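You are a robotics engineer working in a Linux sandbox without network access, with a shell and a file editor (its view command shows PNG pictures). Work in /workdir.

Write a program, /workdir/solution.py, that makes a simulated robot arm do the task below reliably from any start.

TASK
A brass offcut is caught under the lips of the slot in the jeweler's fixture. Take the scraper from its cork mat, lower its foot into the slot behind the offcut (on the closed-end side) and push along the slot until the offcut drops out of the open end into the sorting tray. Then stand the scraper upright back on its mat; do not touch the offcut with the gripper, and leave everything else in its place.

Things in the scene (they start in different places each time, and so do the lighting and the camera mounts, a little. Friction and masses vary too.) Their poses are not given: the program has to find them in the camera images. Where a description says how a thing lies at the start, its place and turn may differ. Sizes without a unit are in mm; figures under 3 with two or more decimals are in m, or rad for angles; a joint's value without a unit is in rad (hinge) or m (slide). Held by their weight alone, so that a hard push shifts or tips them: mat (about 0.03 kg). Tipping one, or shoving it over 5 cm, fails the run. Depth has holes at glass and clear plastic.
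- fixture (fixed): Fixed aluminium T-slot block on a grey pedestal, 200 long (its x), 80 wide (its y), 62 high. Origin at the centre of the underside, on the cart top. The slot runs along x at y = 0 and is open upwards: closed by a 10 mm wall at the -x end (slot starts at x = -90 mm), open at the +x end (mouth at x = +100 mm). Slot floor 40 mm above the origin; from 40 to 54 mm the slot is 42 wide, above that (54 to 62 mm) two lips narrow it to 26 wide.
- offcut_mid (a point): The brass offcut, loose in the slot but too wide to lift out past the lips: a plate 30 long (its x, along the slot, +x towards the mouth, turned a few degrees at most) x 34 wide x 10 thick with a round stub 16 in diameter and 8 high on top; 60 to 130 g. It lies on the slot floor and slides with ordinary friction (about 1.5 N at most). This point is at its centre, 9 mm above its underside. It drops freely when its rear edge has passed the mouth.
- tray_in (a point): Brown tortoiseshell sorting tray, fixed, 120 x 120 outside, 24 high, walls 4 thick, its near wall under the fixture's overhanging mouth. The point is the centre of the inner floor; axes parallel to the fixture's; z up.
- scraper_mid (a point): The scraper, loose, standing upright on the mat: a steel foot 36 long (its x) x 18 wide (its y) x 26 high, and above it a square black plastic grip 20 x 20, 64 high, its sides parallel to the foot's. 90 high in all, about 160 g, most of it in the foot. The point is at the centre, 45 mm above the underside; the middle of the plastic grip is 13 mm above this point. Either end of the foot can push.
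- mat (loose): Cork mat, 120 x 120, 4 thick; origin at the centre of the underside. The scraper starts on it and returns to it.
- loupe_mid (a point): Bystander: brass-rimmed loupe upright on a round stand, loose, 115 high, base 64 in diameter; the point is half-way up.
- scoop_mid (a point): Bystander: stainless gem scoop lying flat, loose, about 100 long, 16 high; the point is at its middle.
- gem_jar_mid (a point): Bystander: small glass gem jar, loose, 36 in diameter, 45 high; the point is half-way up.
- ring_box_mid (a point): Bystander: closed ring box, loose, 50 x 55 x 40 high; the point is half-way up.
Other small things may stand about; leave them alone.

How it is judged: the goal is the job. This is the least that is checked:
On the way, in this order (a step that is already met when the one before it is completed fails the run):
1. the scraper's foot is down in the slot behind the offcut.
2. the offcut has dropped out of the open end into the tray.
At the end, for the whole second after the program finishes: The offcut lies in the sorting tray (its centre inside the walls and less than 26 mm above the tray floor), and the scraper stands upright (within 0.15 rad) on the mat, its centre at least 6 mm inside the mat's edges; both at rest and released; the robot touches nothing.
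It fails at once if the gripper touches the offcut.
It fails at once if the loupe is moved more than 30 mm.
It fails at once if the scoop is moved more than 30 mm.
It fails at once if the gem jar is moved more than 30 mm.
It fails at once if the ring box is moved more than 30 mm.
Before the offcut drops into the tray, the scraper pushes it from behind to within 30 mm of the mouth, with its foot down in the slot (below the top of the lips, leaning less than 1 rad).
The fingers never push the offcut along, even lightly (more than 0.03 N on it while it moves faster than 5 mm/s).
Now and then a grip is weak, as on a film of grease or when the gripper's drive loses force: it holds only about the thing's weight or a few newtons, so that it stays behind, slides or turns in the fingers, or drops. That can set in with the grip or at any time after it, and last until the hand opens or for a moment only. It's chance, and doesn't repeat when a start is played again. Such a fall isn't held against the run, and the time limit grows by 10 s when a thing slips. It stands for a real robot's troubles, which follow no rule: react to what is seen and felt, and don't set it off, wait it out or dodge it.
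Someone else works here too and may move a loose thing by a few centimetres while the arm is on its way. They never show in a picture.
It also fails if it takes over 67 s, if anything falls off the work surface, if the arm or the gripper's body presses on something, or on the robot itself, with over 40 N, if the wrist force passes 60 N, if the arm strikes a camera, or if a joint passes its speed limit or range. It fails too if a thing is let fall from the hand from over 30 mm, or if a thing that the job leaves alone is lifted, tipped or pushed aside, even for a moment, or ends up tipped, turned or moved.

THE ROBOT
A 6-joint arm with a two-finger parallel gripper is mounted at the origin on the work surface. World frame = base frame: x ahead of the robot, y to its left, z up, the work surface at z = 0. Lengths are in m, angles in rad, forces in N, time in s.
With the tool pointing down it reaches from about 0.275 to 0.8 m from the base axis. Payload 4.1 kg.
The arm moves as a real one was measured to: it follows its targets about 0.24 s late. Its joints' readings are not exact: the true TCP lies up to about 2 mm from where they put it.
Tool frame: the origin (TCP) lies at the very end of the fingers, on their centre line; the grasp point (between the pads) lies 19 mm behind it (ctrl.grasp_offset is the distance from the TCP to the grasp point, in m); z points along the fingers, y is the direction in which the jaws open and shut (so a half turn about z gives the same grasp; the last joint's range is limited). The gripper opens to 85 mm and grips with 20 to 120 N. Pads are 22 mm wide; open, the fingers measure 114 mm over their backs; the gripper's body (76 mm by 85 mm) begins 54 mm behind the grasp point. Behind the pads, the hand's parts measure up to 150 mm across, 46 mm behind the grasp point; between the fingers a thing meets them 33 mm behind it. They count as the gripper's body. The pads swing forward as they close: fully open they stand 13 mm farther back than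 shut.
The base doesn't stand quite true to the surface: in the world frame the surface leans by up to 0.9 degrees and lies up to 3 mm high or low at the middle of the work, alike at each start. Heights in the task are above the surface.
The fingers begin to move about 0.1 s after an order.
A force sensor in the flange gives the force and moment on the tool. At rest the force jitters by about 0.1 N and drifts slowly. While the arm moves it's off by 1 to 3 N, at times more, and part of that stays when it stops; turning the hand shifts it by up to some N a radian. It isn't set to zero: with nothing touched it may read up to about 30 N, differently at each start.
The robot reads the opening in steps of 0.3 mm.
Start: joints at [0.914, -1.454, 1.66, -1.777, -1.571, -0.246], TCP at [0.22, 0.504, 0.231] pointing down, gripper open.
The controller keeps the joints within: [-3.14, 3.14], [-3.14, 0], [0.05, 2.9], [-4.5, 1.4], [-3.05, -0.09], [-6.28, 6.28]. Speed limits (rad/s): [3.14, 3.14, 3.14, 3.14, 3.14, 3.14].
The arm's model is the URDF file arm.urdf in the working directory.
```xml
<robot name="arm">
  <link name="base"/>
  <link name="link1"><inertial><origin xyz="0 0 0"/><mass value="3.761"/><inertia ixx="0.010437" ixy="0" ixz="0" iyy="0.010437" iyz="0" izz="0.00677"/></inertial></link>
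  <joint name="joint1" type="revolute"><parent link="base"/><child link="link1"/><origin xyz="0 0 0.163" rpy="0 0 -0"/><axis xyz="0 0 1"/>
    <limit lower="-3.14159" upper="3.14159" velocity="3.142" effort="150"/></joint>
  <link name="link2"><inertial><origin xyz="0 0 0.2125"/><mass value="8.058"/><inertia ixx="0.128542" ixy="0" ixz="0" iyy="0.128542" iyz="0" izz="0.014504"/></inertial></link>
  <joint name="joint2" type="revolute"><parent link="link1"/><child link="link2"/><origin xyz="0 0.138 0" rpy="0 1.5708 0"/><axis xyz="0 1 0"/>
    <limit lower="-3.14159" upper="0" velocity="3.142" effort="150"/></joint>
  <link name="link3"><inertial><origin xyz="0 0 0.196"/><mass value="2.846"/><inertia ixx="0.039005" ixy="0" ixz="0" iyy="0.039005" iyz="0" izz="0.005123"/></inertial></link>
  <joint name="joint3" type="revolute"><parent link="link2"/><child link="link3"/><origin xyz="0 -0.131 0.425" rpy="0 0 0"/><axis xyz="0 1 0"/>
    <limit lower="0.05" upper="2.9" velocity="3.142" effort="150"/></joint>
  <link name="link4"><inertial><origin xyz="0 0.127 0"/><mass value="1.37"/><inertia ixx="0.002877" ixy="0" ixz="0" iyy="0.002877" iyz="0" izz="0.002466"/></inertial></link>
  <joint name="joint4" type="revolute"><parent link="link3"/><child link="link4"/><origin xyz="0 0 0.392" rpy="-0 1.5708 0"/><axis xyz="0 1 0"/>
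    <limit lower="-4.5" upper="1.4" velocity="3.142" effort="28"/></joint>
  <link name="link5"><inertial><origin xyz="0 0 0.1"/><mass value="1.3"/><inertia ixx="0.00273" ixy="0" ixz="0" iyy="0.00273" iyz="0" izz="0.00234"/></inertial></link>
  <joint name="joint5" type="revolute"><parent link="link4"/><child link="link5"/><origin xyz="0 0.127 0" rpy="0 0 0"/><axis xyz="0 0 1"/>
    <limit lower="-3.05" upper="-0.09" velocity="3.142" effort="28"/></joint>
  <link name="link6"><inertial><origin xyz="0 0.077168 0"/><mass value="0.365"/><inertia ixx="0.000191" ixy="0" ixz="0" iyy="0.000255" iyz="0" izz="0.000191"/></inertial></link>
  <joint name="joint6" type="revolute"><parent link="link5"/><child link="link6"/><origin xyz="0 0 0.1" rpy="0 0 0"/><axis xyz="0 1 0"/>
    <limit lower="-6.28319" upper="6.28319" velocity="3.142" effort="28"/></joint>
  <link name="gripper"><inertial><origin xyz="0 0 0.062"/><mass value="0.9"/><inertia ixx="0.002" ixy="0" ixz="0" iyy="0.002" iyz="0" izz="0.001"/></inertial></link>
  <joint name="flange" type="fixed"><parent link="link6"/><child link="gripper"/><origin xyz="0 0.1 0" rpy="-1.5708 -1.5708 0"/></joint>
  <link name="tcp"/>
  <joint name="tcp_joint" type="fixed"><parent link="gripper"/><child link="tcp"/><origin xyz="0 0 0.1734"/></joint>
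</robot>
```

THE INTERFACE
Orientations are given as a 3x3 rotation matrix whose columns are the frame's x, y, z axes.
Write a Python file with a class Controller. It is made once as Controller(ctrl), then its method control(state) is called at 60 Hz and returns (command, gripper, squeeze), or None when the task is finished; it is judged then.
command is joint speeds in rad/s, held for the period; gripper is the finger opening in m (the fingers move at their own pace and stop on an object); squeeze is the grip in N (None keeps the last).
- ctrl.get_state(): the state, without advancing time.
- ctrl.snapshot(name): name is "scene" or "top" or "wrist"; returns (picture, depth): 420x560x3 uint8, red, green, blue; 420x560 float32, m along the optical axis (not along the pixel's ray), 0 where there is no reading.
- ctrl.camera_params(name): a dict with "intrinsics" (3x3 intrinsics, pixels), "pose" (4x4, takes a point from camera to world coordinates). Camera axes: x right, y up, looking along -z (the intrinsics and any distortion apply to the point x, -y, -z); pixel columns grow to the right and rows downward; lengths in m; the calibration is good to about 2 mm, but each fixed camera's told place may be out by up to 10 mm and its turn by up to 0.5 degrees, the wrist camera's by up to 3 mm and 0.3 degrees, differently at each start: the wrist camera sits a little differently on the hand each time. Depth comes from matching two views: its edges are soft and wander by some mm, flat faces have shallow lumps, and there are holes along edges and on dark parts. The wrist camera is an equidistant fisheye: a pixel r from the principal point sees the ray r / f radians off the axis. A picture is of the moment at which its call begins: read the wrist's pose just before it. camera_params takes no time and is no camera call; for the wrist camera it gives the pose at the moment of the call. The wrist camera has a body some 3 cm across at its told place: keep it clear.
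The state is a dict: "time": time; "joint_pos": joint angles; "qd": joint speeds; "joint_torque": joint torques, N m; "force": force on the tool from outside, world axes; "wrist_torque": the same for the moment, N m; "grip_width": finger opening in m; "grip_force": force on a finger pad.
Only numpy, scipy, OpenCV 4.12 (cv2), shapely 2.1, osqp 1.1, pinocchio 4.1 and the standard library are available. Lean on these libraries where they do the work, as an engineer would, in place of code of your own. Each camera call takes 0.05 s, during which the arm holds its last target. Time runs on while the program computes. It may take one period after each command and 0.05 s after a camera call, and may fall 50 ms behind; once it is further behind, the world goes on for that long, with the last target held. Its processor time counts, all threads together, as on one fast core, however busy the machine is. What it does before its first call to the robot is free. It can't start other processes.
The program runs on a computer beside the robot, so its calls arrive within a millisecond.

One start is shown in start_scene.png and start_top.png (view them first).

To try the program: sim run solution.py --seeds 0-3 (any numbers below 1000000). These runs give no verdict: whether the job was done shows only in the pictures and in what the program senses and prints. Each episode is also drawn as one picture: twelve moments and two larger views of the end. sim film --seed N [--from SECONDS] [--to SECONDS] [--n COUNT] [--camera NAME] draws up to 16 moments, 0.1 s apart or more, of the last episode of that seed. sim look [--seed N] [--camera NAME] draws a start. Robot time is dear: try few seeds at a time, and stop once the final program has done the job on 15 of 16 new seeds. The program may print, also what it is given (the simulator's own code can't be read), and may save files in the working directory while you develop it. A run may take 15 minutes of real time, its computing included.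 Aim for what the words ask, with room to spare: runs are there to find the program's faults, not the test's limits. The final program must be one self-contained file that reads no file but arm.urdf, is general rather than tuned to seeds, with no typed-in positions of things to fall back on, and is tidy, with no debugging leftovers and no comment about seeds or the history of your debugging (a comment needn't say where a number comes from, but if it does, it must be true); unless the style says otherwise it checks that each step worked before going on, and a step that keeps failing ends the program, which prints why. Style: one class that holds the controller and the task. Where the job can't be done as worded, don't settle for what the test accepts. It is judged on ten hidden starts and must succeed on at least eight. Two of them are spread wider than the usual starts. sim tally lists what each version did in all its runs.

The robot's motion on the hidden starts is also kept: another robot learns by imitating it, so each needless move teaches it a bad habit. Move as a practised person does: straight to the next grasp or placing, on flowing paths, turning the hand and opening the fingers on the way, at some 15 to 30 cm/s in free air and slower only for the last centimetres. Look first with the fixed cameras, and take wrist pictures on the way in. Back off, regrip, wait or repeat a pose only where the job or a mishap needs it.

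View /workdir/start_scene.png

View /workdir/start_top.png

```bash
cd /workdir; ls -la; sim --help; sim run --help; sim look --help; sim film --help; nproc; python3 -c "import matplotlib; print(matplotlib.__version__)"; python3 --version
```

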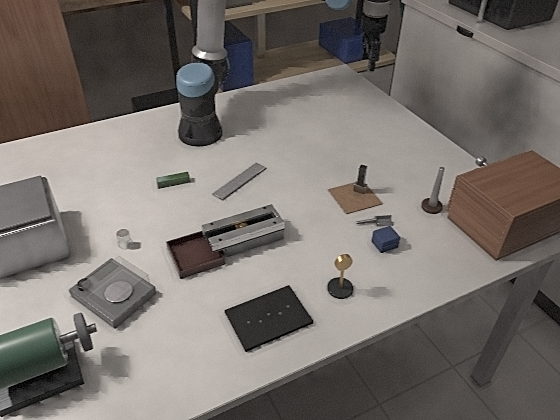

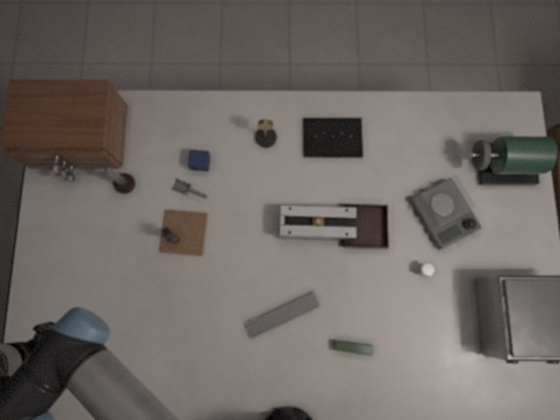

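```text
total 620
drwxr-xr-x  3 agent agent   4096 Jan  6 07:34 .
drwxr-xr-x 23 root  root    4096 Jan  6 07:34 ..
-rw-r--r--  1 agent agent   2853 Jan  1  1970 arm.urdf
drwxr-xr-x  2 agent agent   4096 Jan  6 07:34 pics
-rw-r--r--  1 agent agent 340489 Jan  1  1970 start_scene.png
-rw-r--r--  1 agent agent 270403 Jan  1  1970 start_top.png
usage: sim [-h] {run,look,film,tally} ...

positional arguments:
  {run,look,film,tally}

options:
  -h, --help            show this help message and exit
usage: sim run [-h] [--seeds SEEDS] [--film] program

positional arguments:
  program

options:
  -h, --help     show this help message and exit
  --seeds SEEDS
  --film
usage: sim look [-h] [--seed SEED] [--camera CAMERA]

options:
  -h, --help       show this help message and exit
  --seed SEED
  --camera CAMERA
usage: sim film [-h] [--seed SEED] [--from START] [--to STOP] [--n N]
                [--camera CAMERA]

options:
  -h, --help       show this help message and exit
  --seed SEED
  --from START
  --to STOP
  --n N
  --camera CAMERA
4
Python 3.13.15
Traceback (most recent call last):
  File "<string>", line 1, in <module>
    import matplotlib; print(matplotlib.__version__)
    ^^^^^^^^^^^^^^^^^
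ModuleNotFoundError: No module named 'matplotlib'
```

```bash
cd /workdir; cat > cap.py <<'E'
import numpy as np, pickle, os, time
class Controller:
    def __init__(s, ctrl):
        s.c=ctrl
        print([a for a in dir(ctrl) if not a.startswith('_')], ctrl.grasp_offset)
    def control(s, st):
        d={'st':st}
        for n in ('scene','top','wrist'):
            d[n]=(s.c.camera_params(n),)+tuple(s.c.snapshot(n))
            print(n,d[n][0])
        print(st)
        os.makedirs('data',exist_ok=True)
        k=len(os.listdir('data'))
        pickle.dump(d,open(f'data/s{k}.pkl','wb'))
        return None
E
time sim run cap.py --seeds 0-0; ls data pics; for s in 1 2 3; do sim look --seed $s --camera top; done
```

```text
seed 0: ran (1.45 s)
  peaks (forces smoothed over 0.04 s; joint_speed as a share of its limit): {'wrist_N': 0.02, 'joint_speed': 0.0}
  printed:
    ['PlanningError', 'camera_params', 'get_state', 'grasp_offset', 'snapshot'] 0.0187
    scene {'intrinsics': array([[506.33472266,   0.        , 274.99513207],
           [  0.        , 506.33472266, 211.51884159],
           [  0.        ,   0.        ,   1.        ]]), 'pose': array([[ 0.47784869, -0.58385956,  0.65632968,  1.42445857],
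           [ 0.87844055,  0.31903472, -0.35575138, -0.43438934],
           [-0.00168311,  0.74654193,  0.66533624,  0.96485972],
           [ 0.        ,  0.        ,  0.        ,  1.        ]])}
    top {'intrinsics': array([[439.92439081,   0.        , 270.74738802],
           [  0.        , 439.92439081, 213.27918498],
           [  0.        ,   0.        ,   1.        ]]), 'pose': array([[-0.01010736,  0.98360655, -0.18004445,  0.34882538],
           [-0.99994249, -0.00929631,  0.00534791,  0.03412091],
           [ 0.00358649,  0.18008815,  0.98364394,  1.18990495],
           [ 0.        ,  0.        ,  0.        ,  1.        ]])}
    wrist {'intrinsics': array([[325.1922621 ,   0.        , 283.67284597],
           [  0.        , 325.1922621 , 214.06474055],
           [  0.        ,   0.        ,   1.        ]]), 'pose': array([[ 9.16288201e-01,  3.82035451e-01,  1.20269890e-01,
             2.40101208e-01],
           [-4.00519308e-01,  8.74349051e-01,  2.74040181e-01,
             5.79207108e-01],
           [-4.64800354e-04, -2.99270198e-01,  9.54168294e-01,
             3.74235796e-01],
           [ 0.00000000e+00,  0.00000000e+00,  0.00000000e+00,
             1.00000000e+00]])}
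    {'time': 0.0, 'joint_pos': array([ 0.913896, -1.4535  ,  1.660008, -1.777296, -1.5708  , -0.246108]), 'qd': array([ 2.20569259e-04, -2.97543613e-04, -1.02024614e-03, -4.57094172e-04,
           -9.25620083e-04, -3.49165450e-06]), 'joint_torque': array([-2.73258891e-01, -2.75730302e+01, -2.27020452e+01, -2.58141532e+00,
           -1.99086820e-02,  2.27503816e-02]), 'force': array([  8.45708809,  15.94583681, -26.68958442]), 'wrist_torque': array([ 0.38144469, -0.49012843, -0.17139956]), 'grip_force': 0.0, 'grip_width': 0.08544600000000001}
1 run
data:
s0.pkl

pics:
picture: /workdir/pics/look_1.png
picture: /workdir/pics/look_2.png
picture: /workdir/pics/look_3.png

real	0m4.680s
user	0m0.037s
sys	0m0.006s
```

```bash
cd /workdir; sim run cap.py --seeds 1-11 | grep seed; ls data pics; cat > v.py <<'E'
import pickle,cv2,numpy as np
D=[pickle.load(open(f'data/s{k}.pkl','rb')) for k in range(12)]
for n in ('top','scene'):
    im=np.vstack([np.hstack([D[r*3+c][n][1] for c in range(3)]) for r in range(4)])
    cv2.imwrite(f'pics/all_{n}.png',im[...,::-1])
E
python3 v.py
```

View /workdir/pics/all_top.png

View /workdir/pics/all_scene.png

```text
seed 1: ran (1.45 s)
seed 2: ran (1.45 s)
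seed 3: ran (1.45 s)
seed 4: ran (1.45 s)
seed 5: ran (1.45 s)
seed 6: ran (1.45 s)
seed 7: ran (1.45 s)
seed 8: ran (1.45 s)
seed 9: ran (1.45 s)
seed 10: ran (1.45 s)
seed 11: ran (1.45 s)
data:
s0.pkl
s1.pkl
s10.pkl
s11.pkl
s2.pkl
s3.pkl
s4.pkl
s5.pkl
s6.pkl
s7.pkl
s8.pkl
s9.pkl

pics:
look_1.png
look_2.png
look_3.png
```

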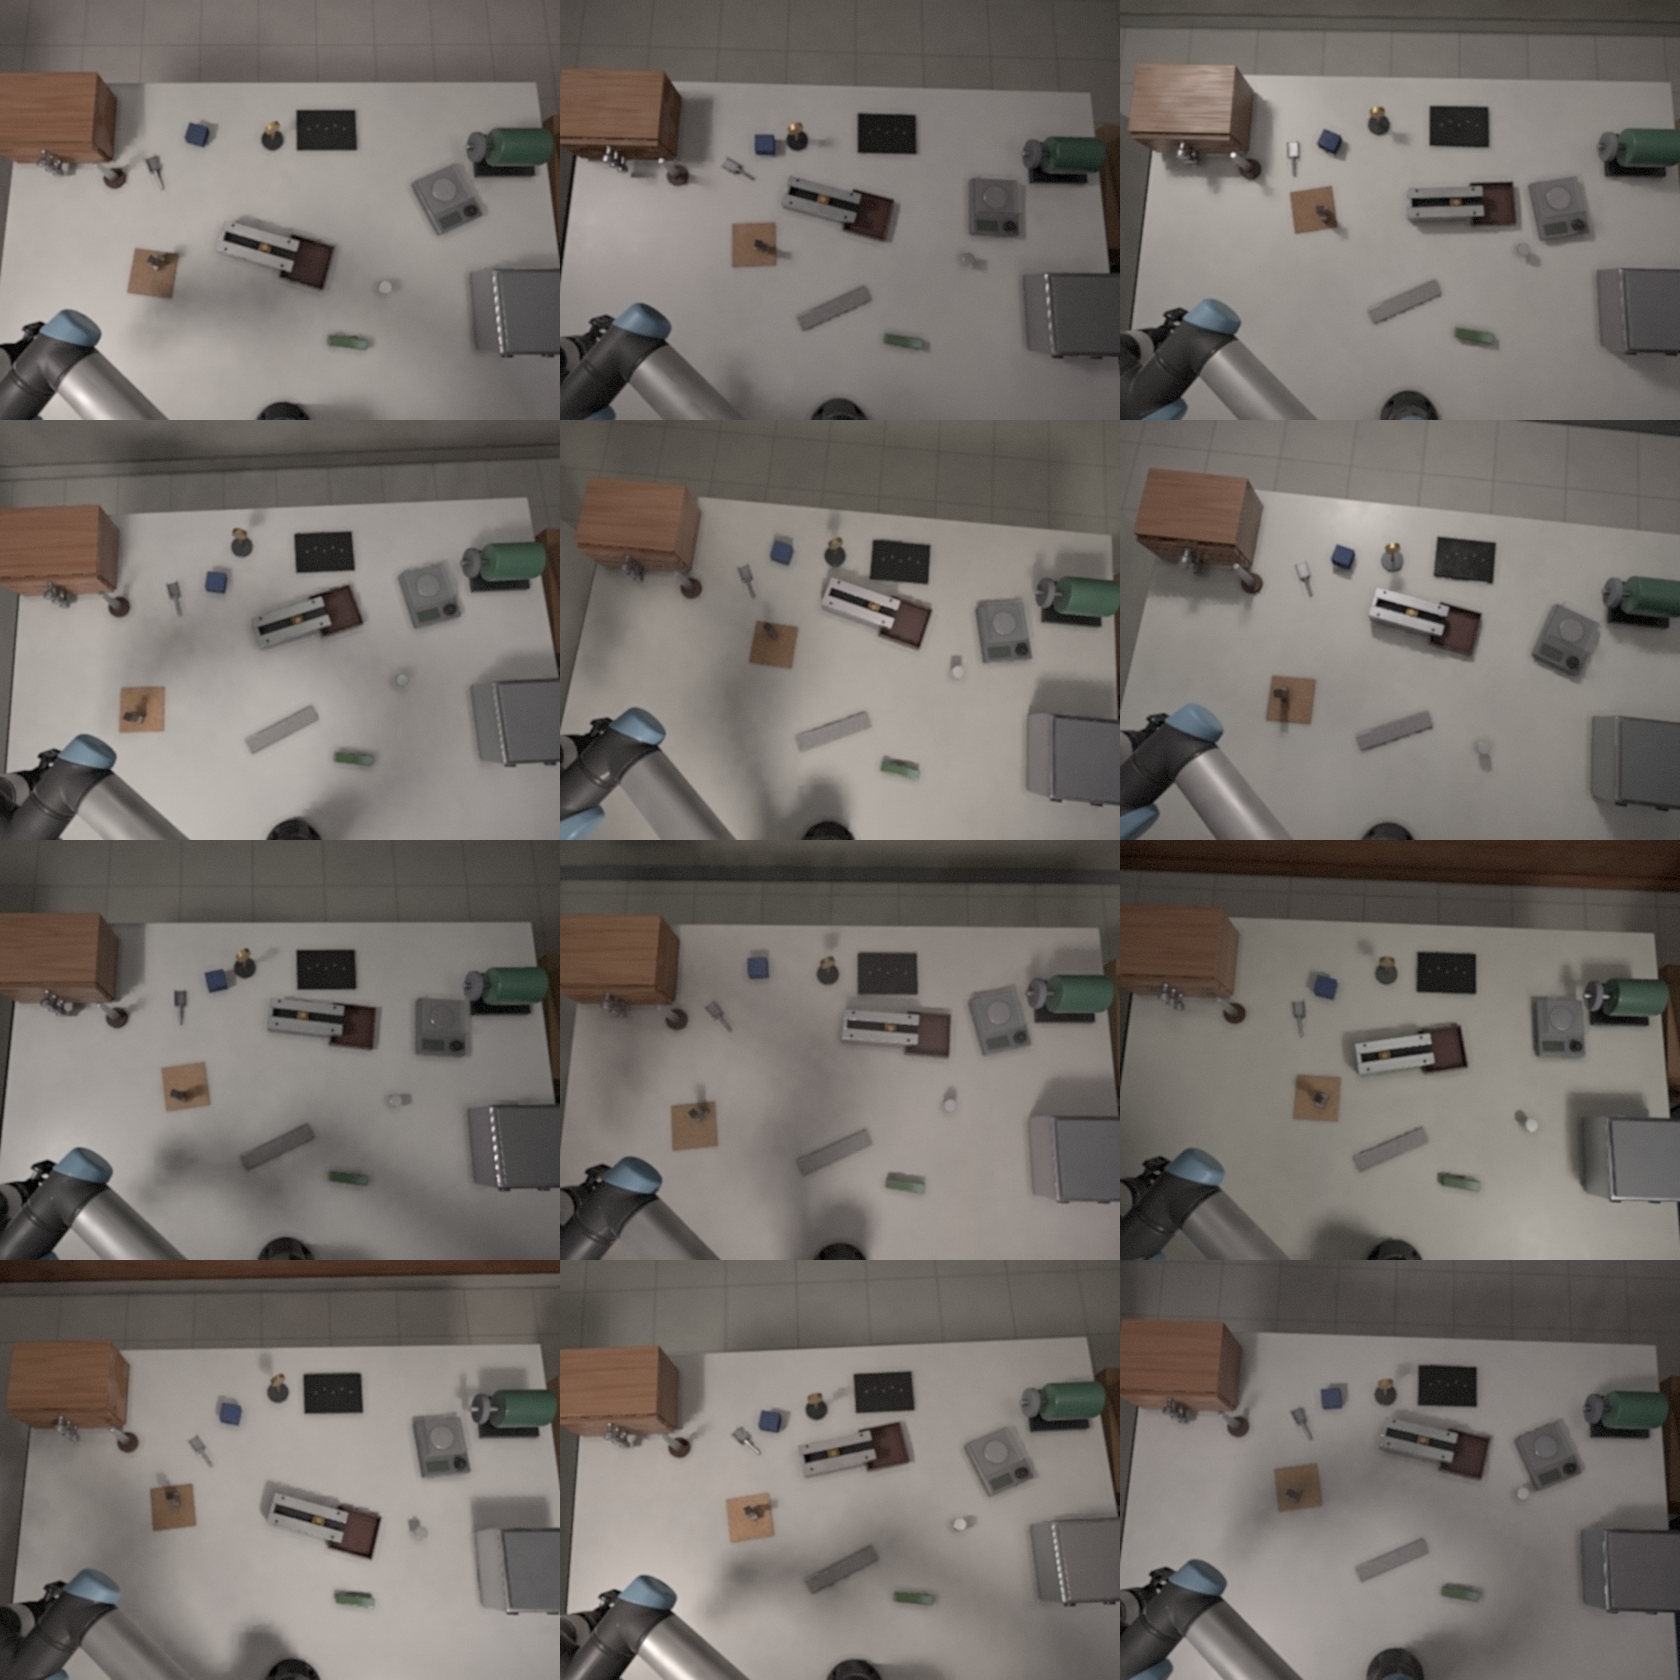

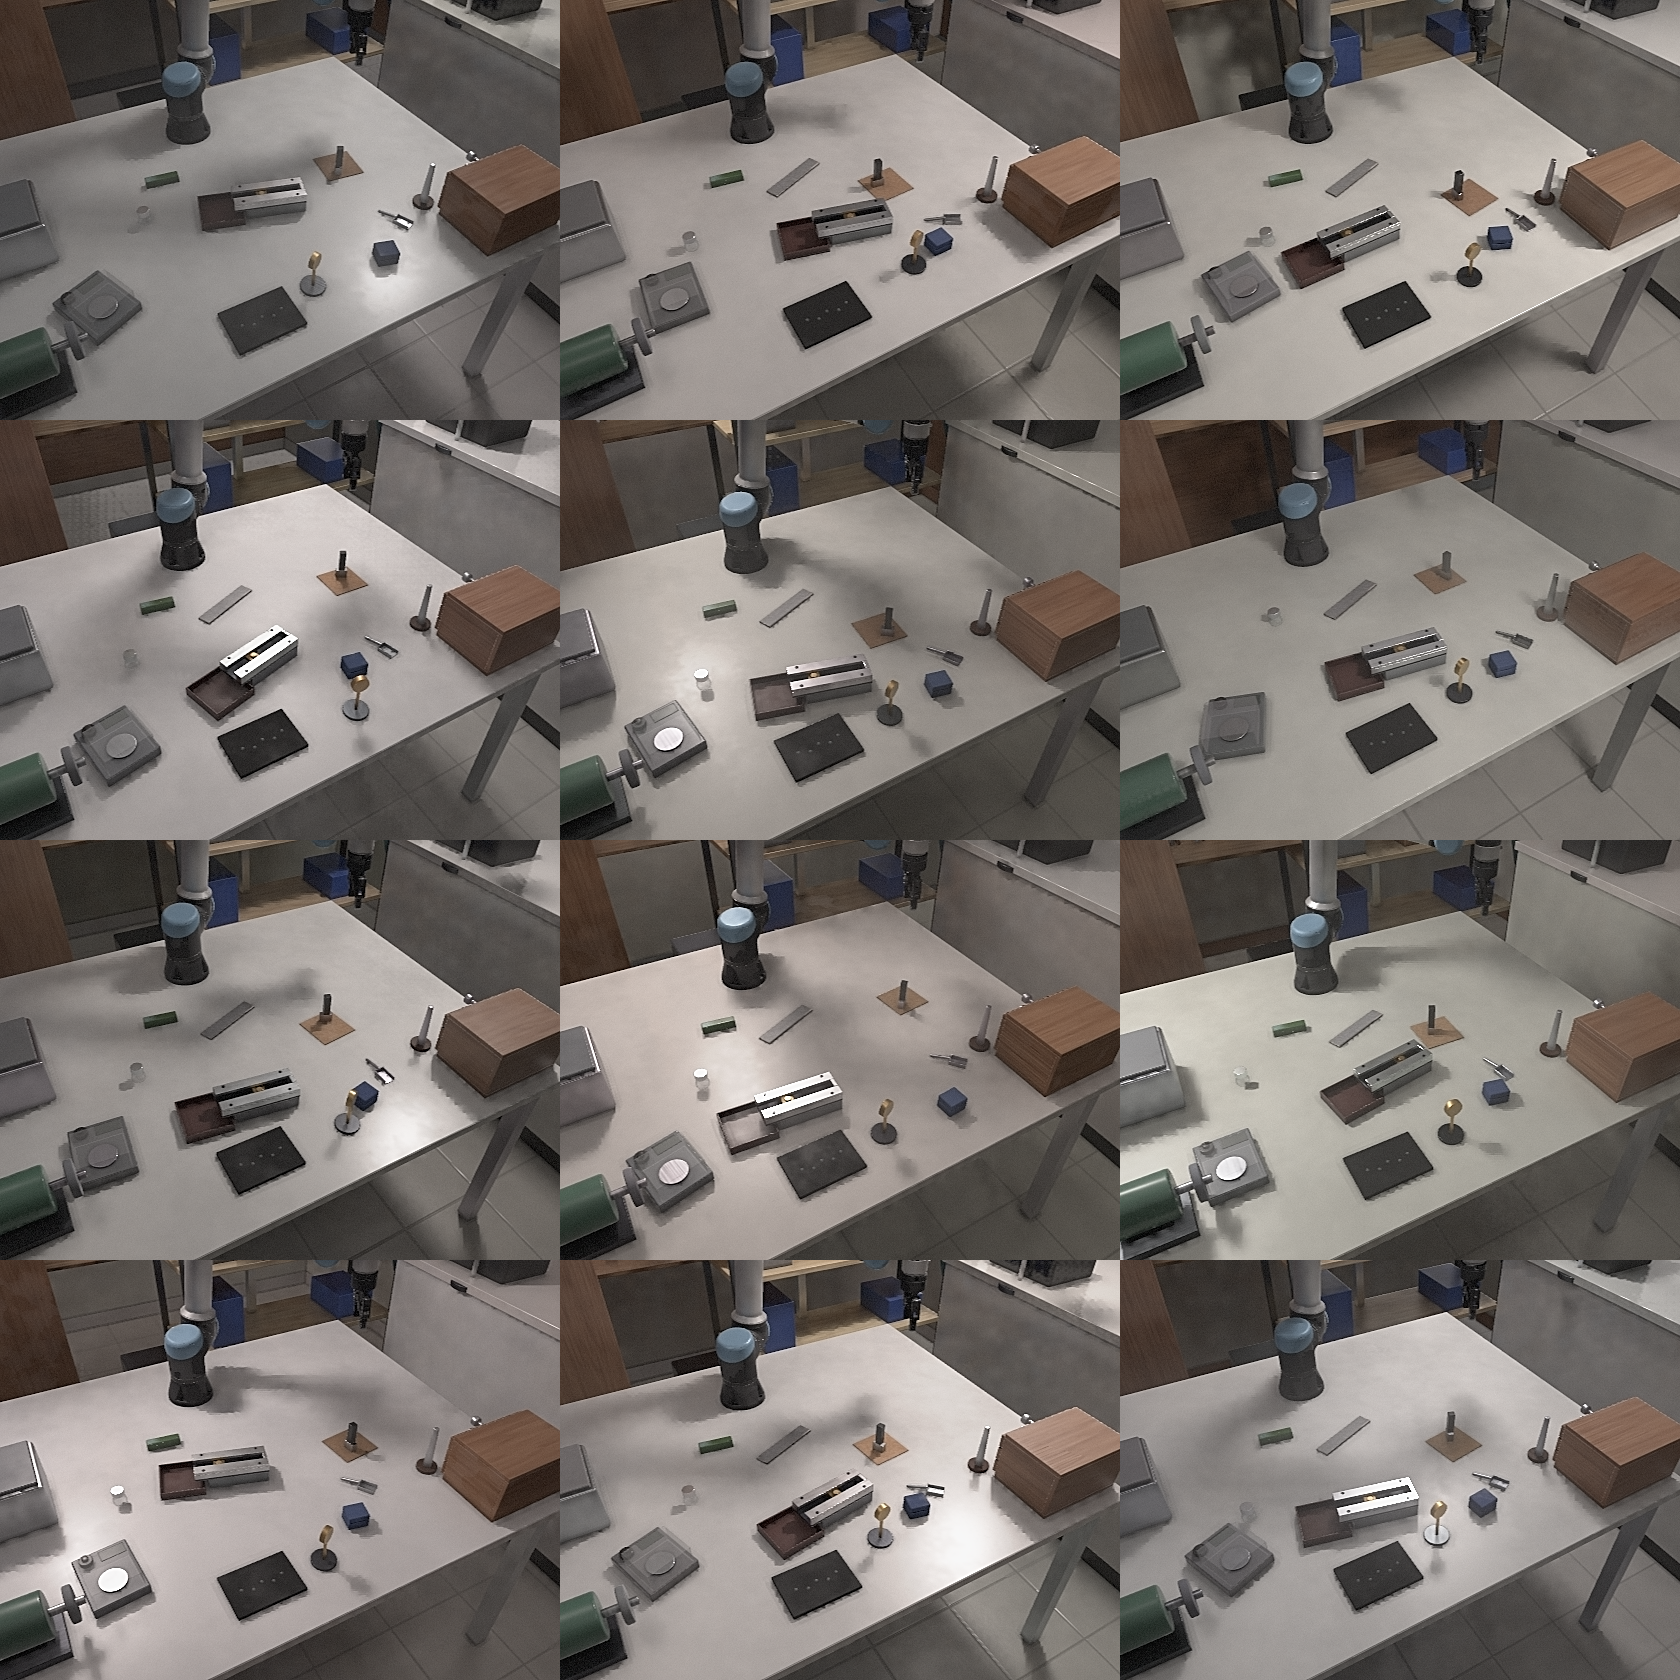

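```bash
cd /workdir; cat > u.py <<'E'
import pickle,cv2,numpy as np
def cloud(par,depth,fish=False):
    K=par['intrinsics'];T=par['pose']
    v,u=np.mgrid[:420,:560]
    x=(u-K[0,2])/K[0,0];y=(v-K[1,2])/K[1,1]
    if fish:
        r=np.hypot(x,y)+1e-9;s=np.tan(r)/r;x=x*s;y=y*s
    P=np.stack([x*depth,-y*depth,-depth],-1)
    return P@T[:3,:3].T+T[:3,3]
def hm(z,ok,lo=-.01,hi=.11):
    im=cv2.applyColorMap(np.clip((z-lo)/(hi-lo)*255,0,255).astype(np.uint8),cv2.COLORMAP_TURBO);im[~ok]=0;return im
E
cat > v.py <<'E'
from u import *
rows=[]
for k in (0,4,7):
    D=pickle.load(open(f'data/s{k}.pkl','rb'))
    r=[]
    for n in ('top','scene','wrist'):
        p,im,d=D[n];P=cloud(p,d,n=='wrist');r.append(hm(P[...,2],d>0))
    rows.append(np.hstack(r))
rows.append(np.hstack([pickle.load(open(f'data/s{k}.pkl','rb'))['wrist'][1][...,::-1] for k in (0,4,7)]))
cv2.imwrite('pics/d.png',np.vstack(rows))
E
python3 v.py
```

View /workdir/pics/d.png

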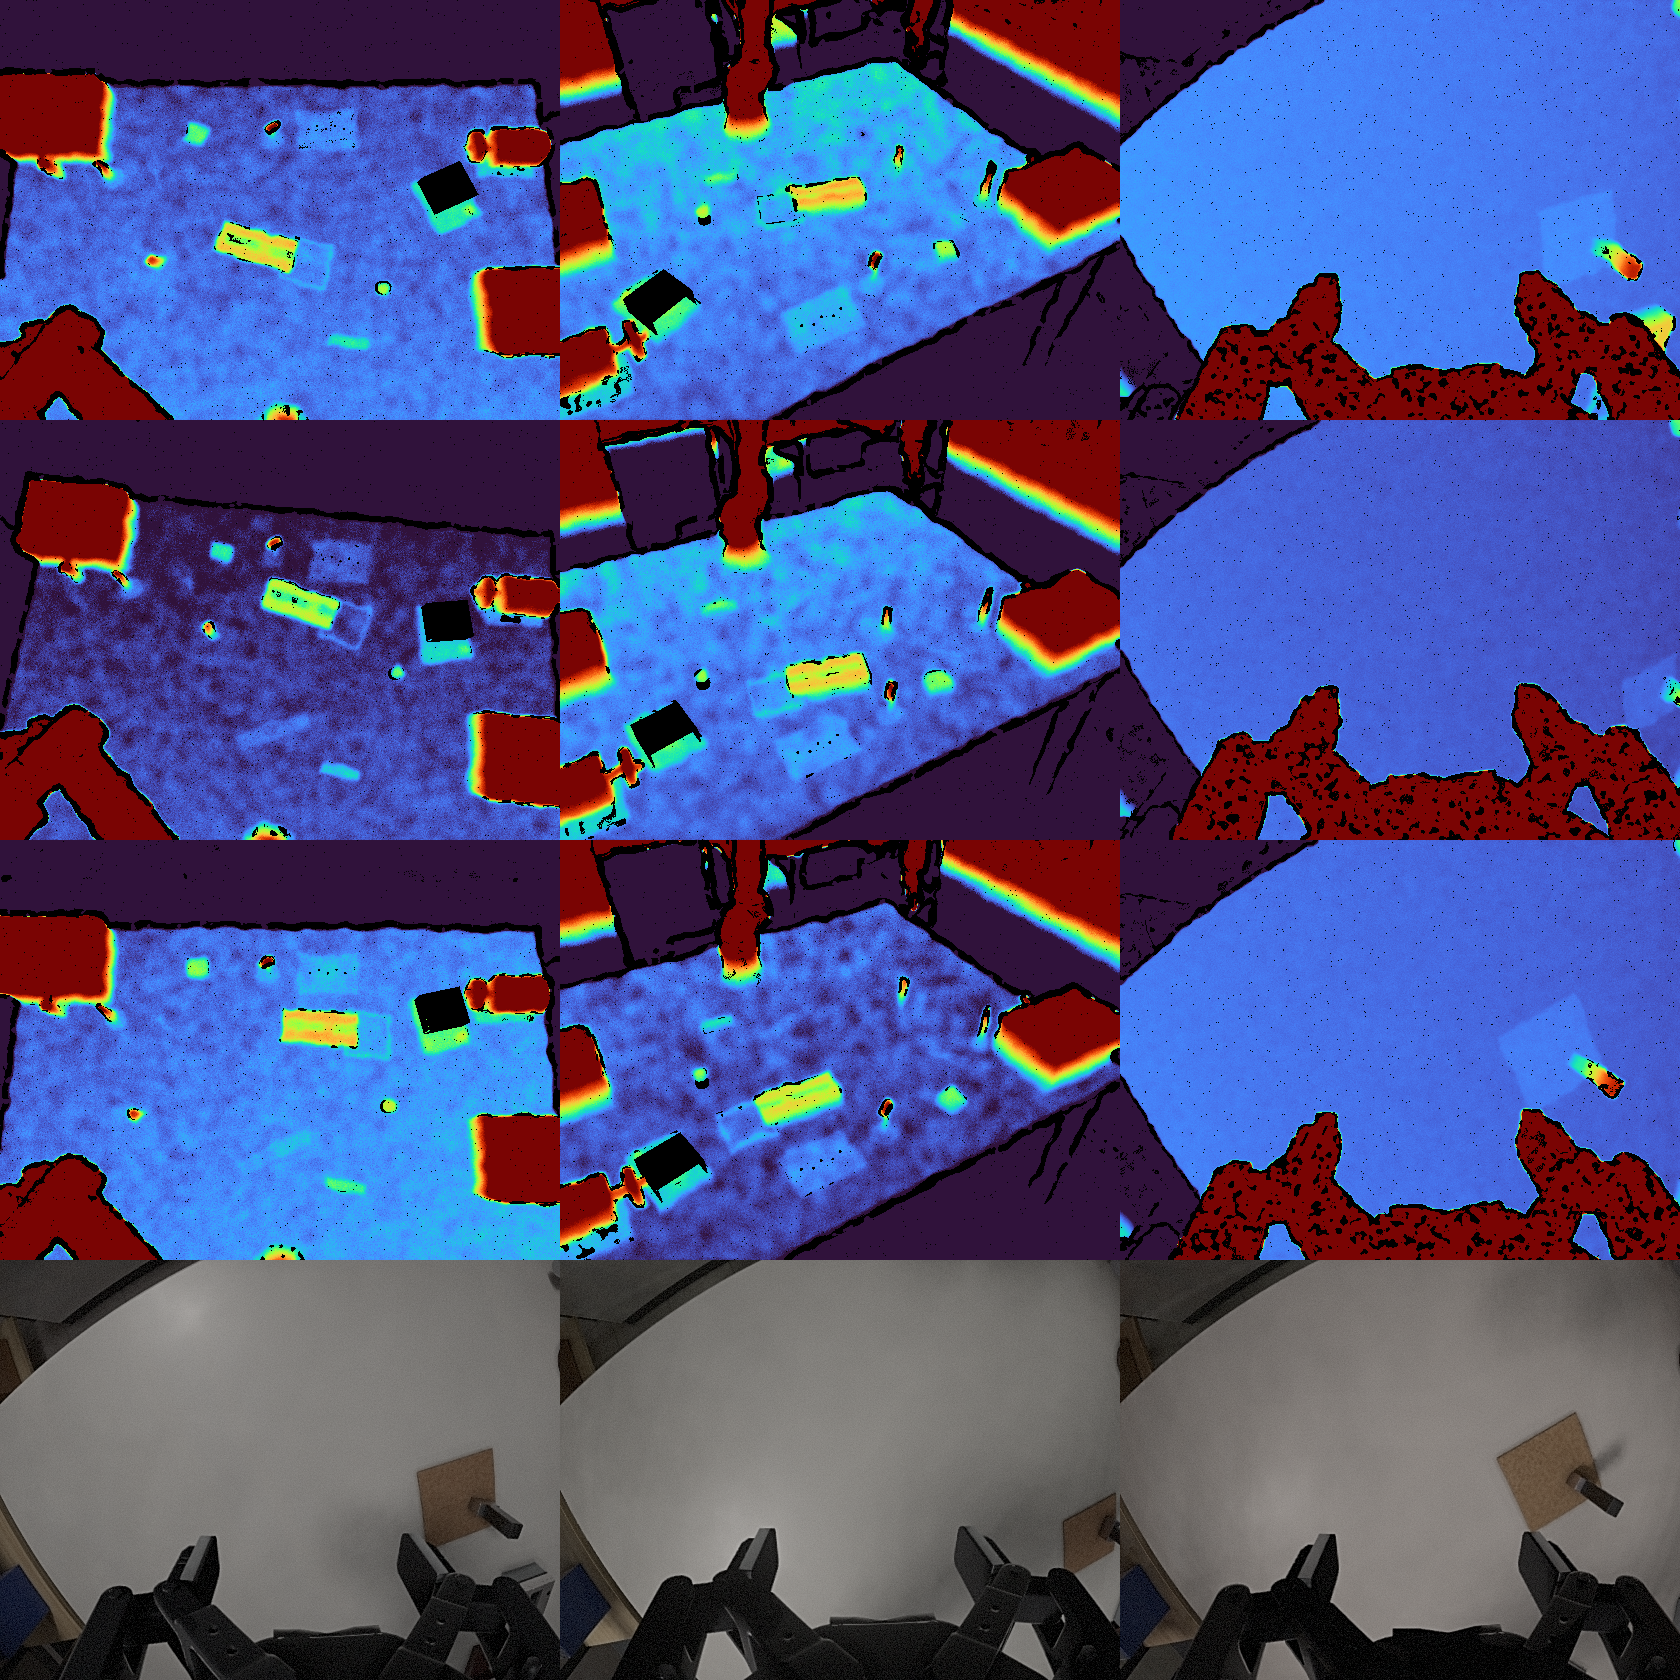

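```bash
cd /workdir; cat > v.py <<'E'
from u import *
import pinocchio as pin
m=pin.buildModelFromUrdf('arm.urdf');dd=m.createData();f=m.getFrameId('tcp')
np.set_printoptions(precision=4,suppress=True,linewidth=150)
rows=[]
for k in range(12):
    D=pickle.load(open(f'data/s{k}.pkl','rb'))
    pin.framesForwardKinematics(m,dd,D['st']['joint_pos']);T=dd.oMf[f].homogeneous
    X=np.linalg.inv(T)@D['wrist'][0]['pose']
    if k<2: print(T,X,sep='\n')
    out=[X[:3,3]]
    for n in ('wrist','top'):
        p,im,d=D[n];P=cloud(p,d,n=='wrist');Q=P[(d>0)&(abs(P[...,2])<.03)]
        ok=np.ones(len(Q),bool)
        for t in (.01,.006,.004):
            A=np.c_[Q[:,:2]-[.4,.3],np.ones(len(Q))];c=np.linalg.lstsq(A[ok],Q[ok,2],rcond=None)[0];r=Q[:,2]-A@c;ok=abs(r)<t
        out+=[c,round(r[ok].std(),4)]
    print(k,*out,D['wrist'][0]['intrinsics'][[0,0,1],[0,2,2]])
    rows.append(cv2.resize(D['top'][1][130:330,100:410],None,fx=2,fy=2,interpolation=cv2.INTER_CUBIC))
cv2.imwrite('pics/d.png',np.vstack([np.hstack(rows[i*3:i*3+3]) for i in range(4)])[...,::-1])
E
python3 v.py
```

View /workdir/pics/d.png

```text
[[ 0.3993  0.9168 -0.      0.2196]
 [ 0.9168 -0.3993 -0.      0.5042]
 [-0.      0.     -1.      0.2313]
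 [ 0.      0.      0.      1.    ]]
[[-0.0013  0.9542  0.2993  0.0769]
 [ 1.      0.0011  0.0008 -0.0112]
 [ 0.0005  0.2993 -0.9542 -0.1429]
 [ 0.      0.      0.      1.    ]]
0 [ 0.0769 -0.0112 -0.1429] [-0.0107  0.0007  0.0072] 0.001 [-0.0116  0.      0.006 ] 0.0021 [325.1923 283.6728 214.0647]
[[ 0.3993  0.9168 -0.      0.2196]
 [ 0.9168 -0.3993 -0.      0.5042]
 [-0.      0.     -1.      0.2313]
 [ 0.      0.      0.      1.    ]]
[[-0.0013  0.9542  0.2993  0.0769]
 [ 1.      0.0011  0.0008 -0.0112]
 [ 0.0005  0.2993 -0.9542 -0.1429]
 [ 0.      0.      0.      1.    ]]
1 [ 0.0769 -0.0112 -0.1429] [-0.0043 -0.0008  0.0029] 0.001 [-0.0061 -0.0006  0.0028] 0.0021 [325.1923 283.6728 214.0647]
2 [ 0.0769 -0.0112 -0.1429] [-0.0092  0.0001  0.0048] 0.0009 [-0.0112 -0.008   0.0111] 0.0021 [325.1923 283.6728 214.0647]
3 [ 0.0769 -0.0112 -0.1429] [-0.0082 -0.0004  0.004 ] 0.001 [-0.0118  0.0055 -0.0013] 0.0021 [325.1923 283.6728 214.0647]
4 [ 0.0769 -0.0112 -0.1429] [-0.0083 -0.0007  0.0016] 0.0009 [-0.0127 -0.0016 -0.0036] 0.0021 [325.1923 283.6728 214.0647]
5 [ 0.0769 -0.0112 -0.1429] [-0.0071 -0.0026  0.0023] 0.0009 [-0.0041 -0.0035 -0.0008] 0.0021 [325.1923 283.6728 214.0647]
6 [ 0.0769 -0.0112 -0.1429] [-0.006   0.0003 -0.    ] 0.001 [-0.0111 -0.0016 -0.0019] 0.0021 [325.1923 283.6728 214.0647]
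7 [ 0.0769 -0.0112 -0.1429] [-0.0087 -0.0005  0.004 ] 0.001 [-0.0086 -0.0083  0.0083] 0.0021 [325.1923 283.6728 214.0647]
8 [ 0.0769 -0.0112 -0.1429] [-0.0047 -0.0019  0.0038] 0.0009 [-0.0105 -0.0021  0.0104] 0.0021 [325.1923 283.6728 214.0647]
9 [ 0.0769 -0.0112 -0.1429] [-0.0029 -0.0022  0.0038] 0.001 [-0.0157 -0.0029  0.0053] 0.0021 [325.1923 283.6728 214.0647]
10 [ 0.0769 -0.0112 -0.1429] [-0.0045  0.0025  0.0052] 0.001 [-0.0081 -0.0028 -0.0015] 0.0021 [325.1923 283.6728 214.0647]
11 [ 0.0769 -0.0112 -0.1429] [-0.0088  0.0014  0.0016] 0.0009 [-0.012   0.0047  0.0044] 0.0021 [325.1923 283.6728 214.0647]
```

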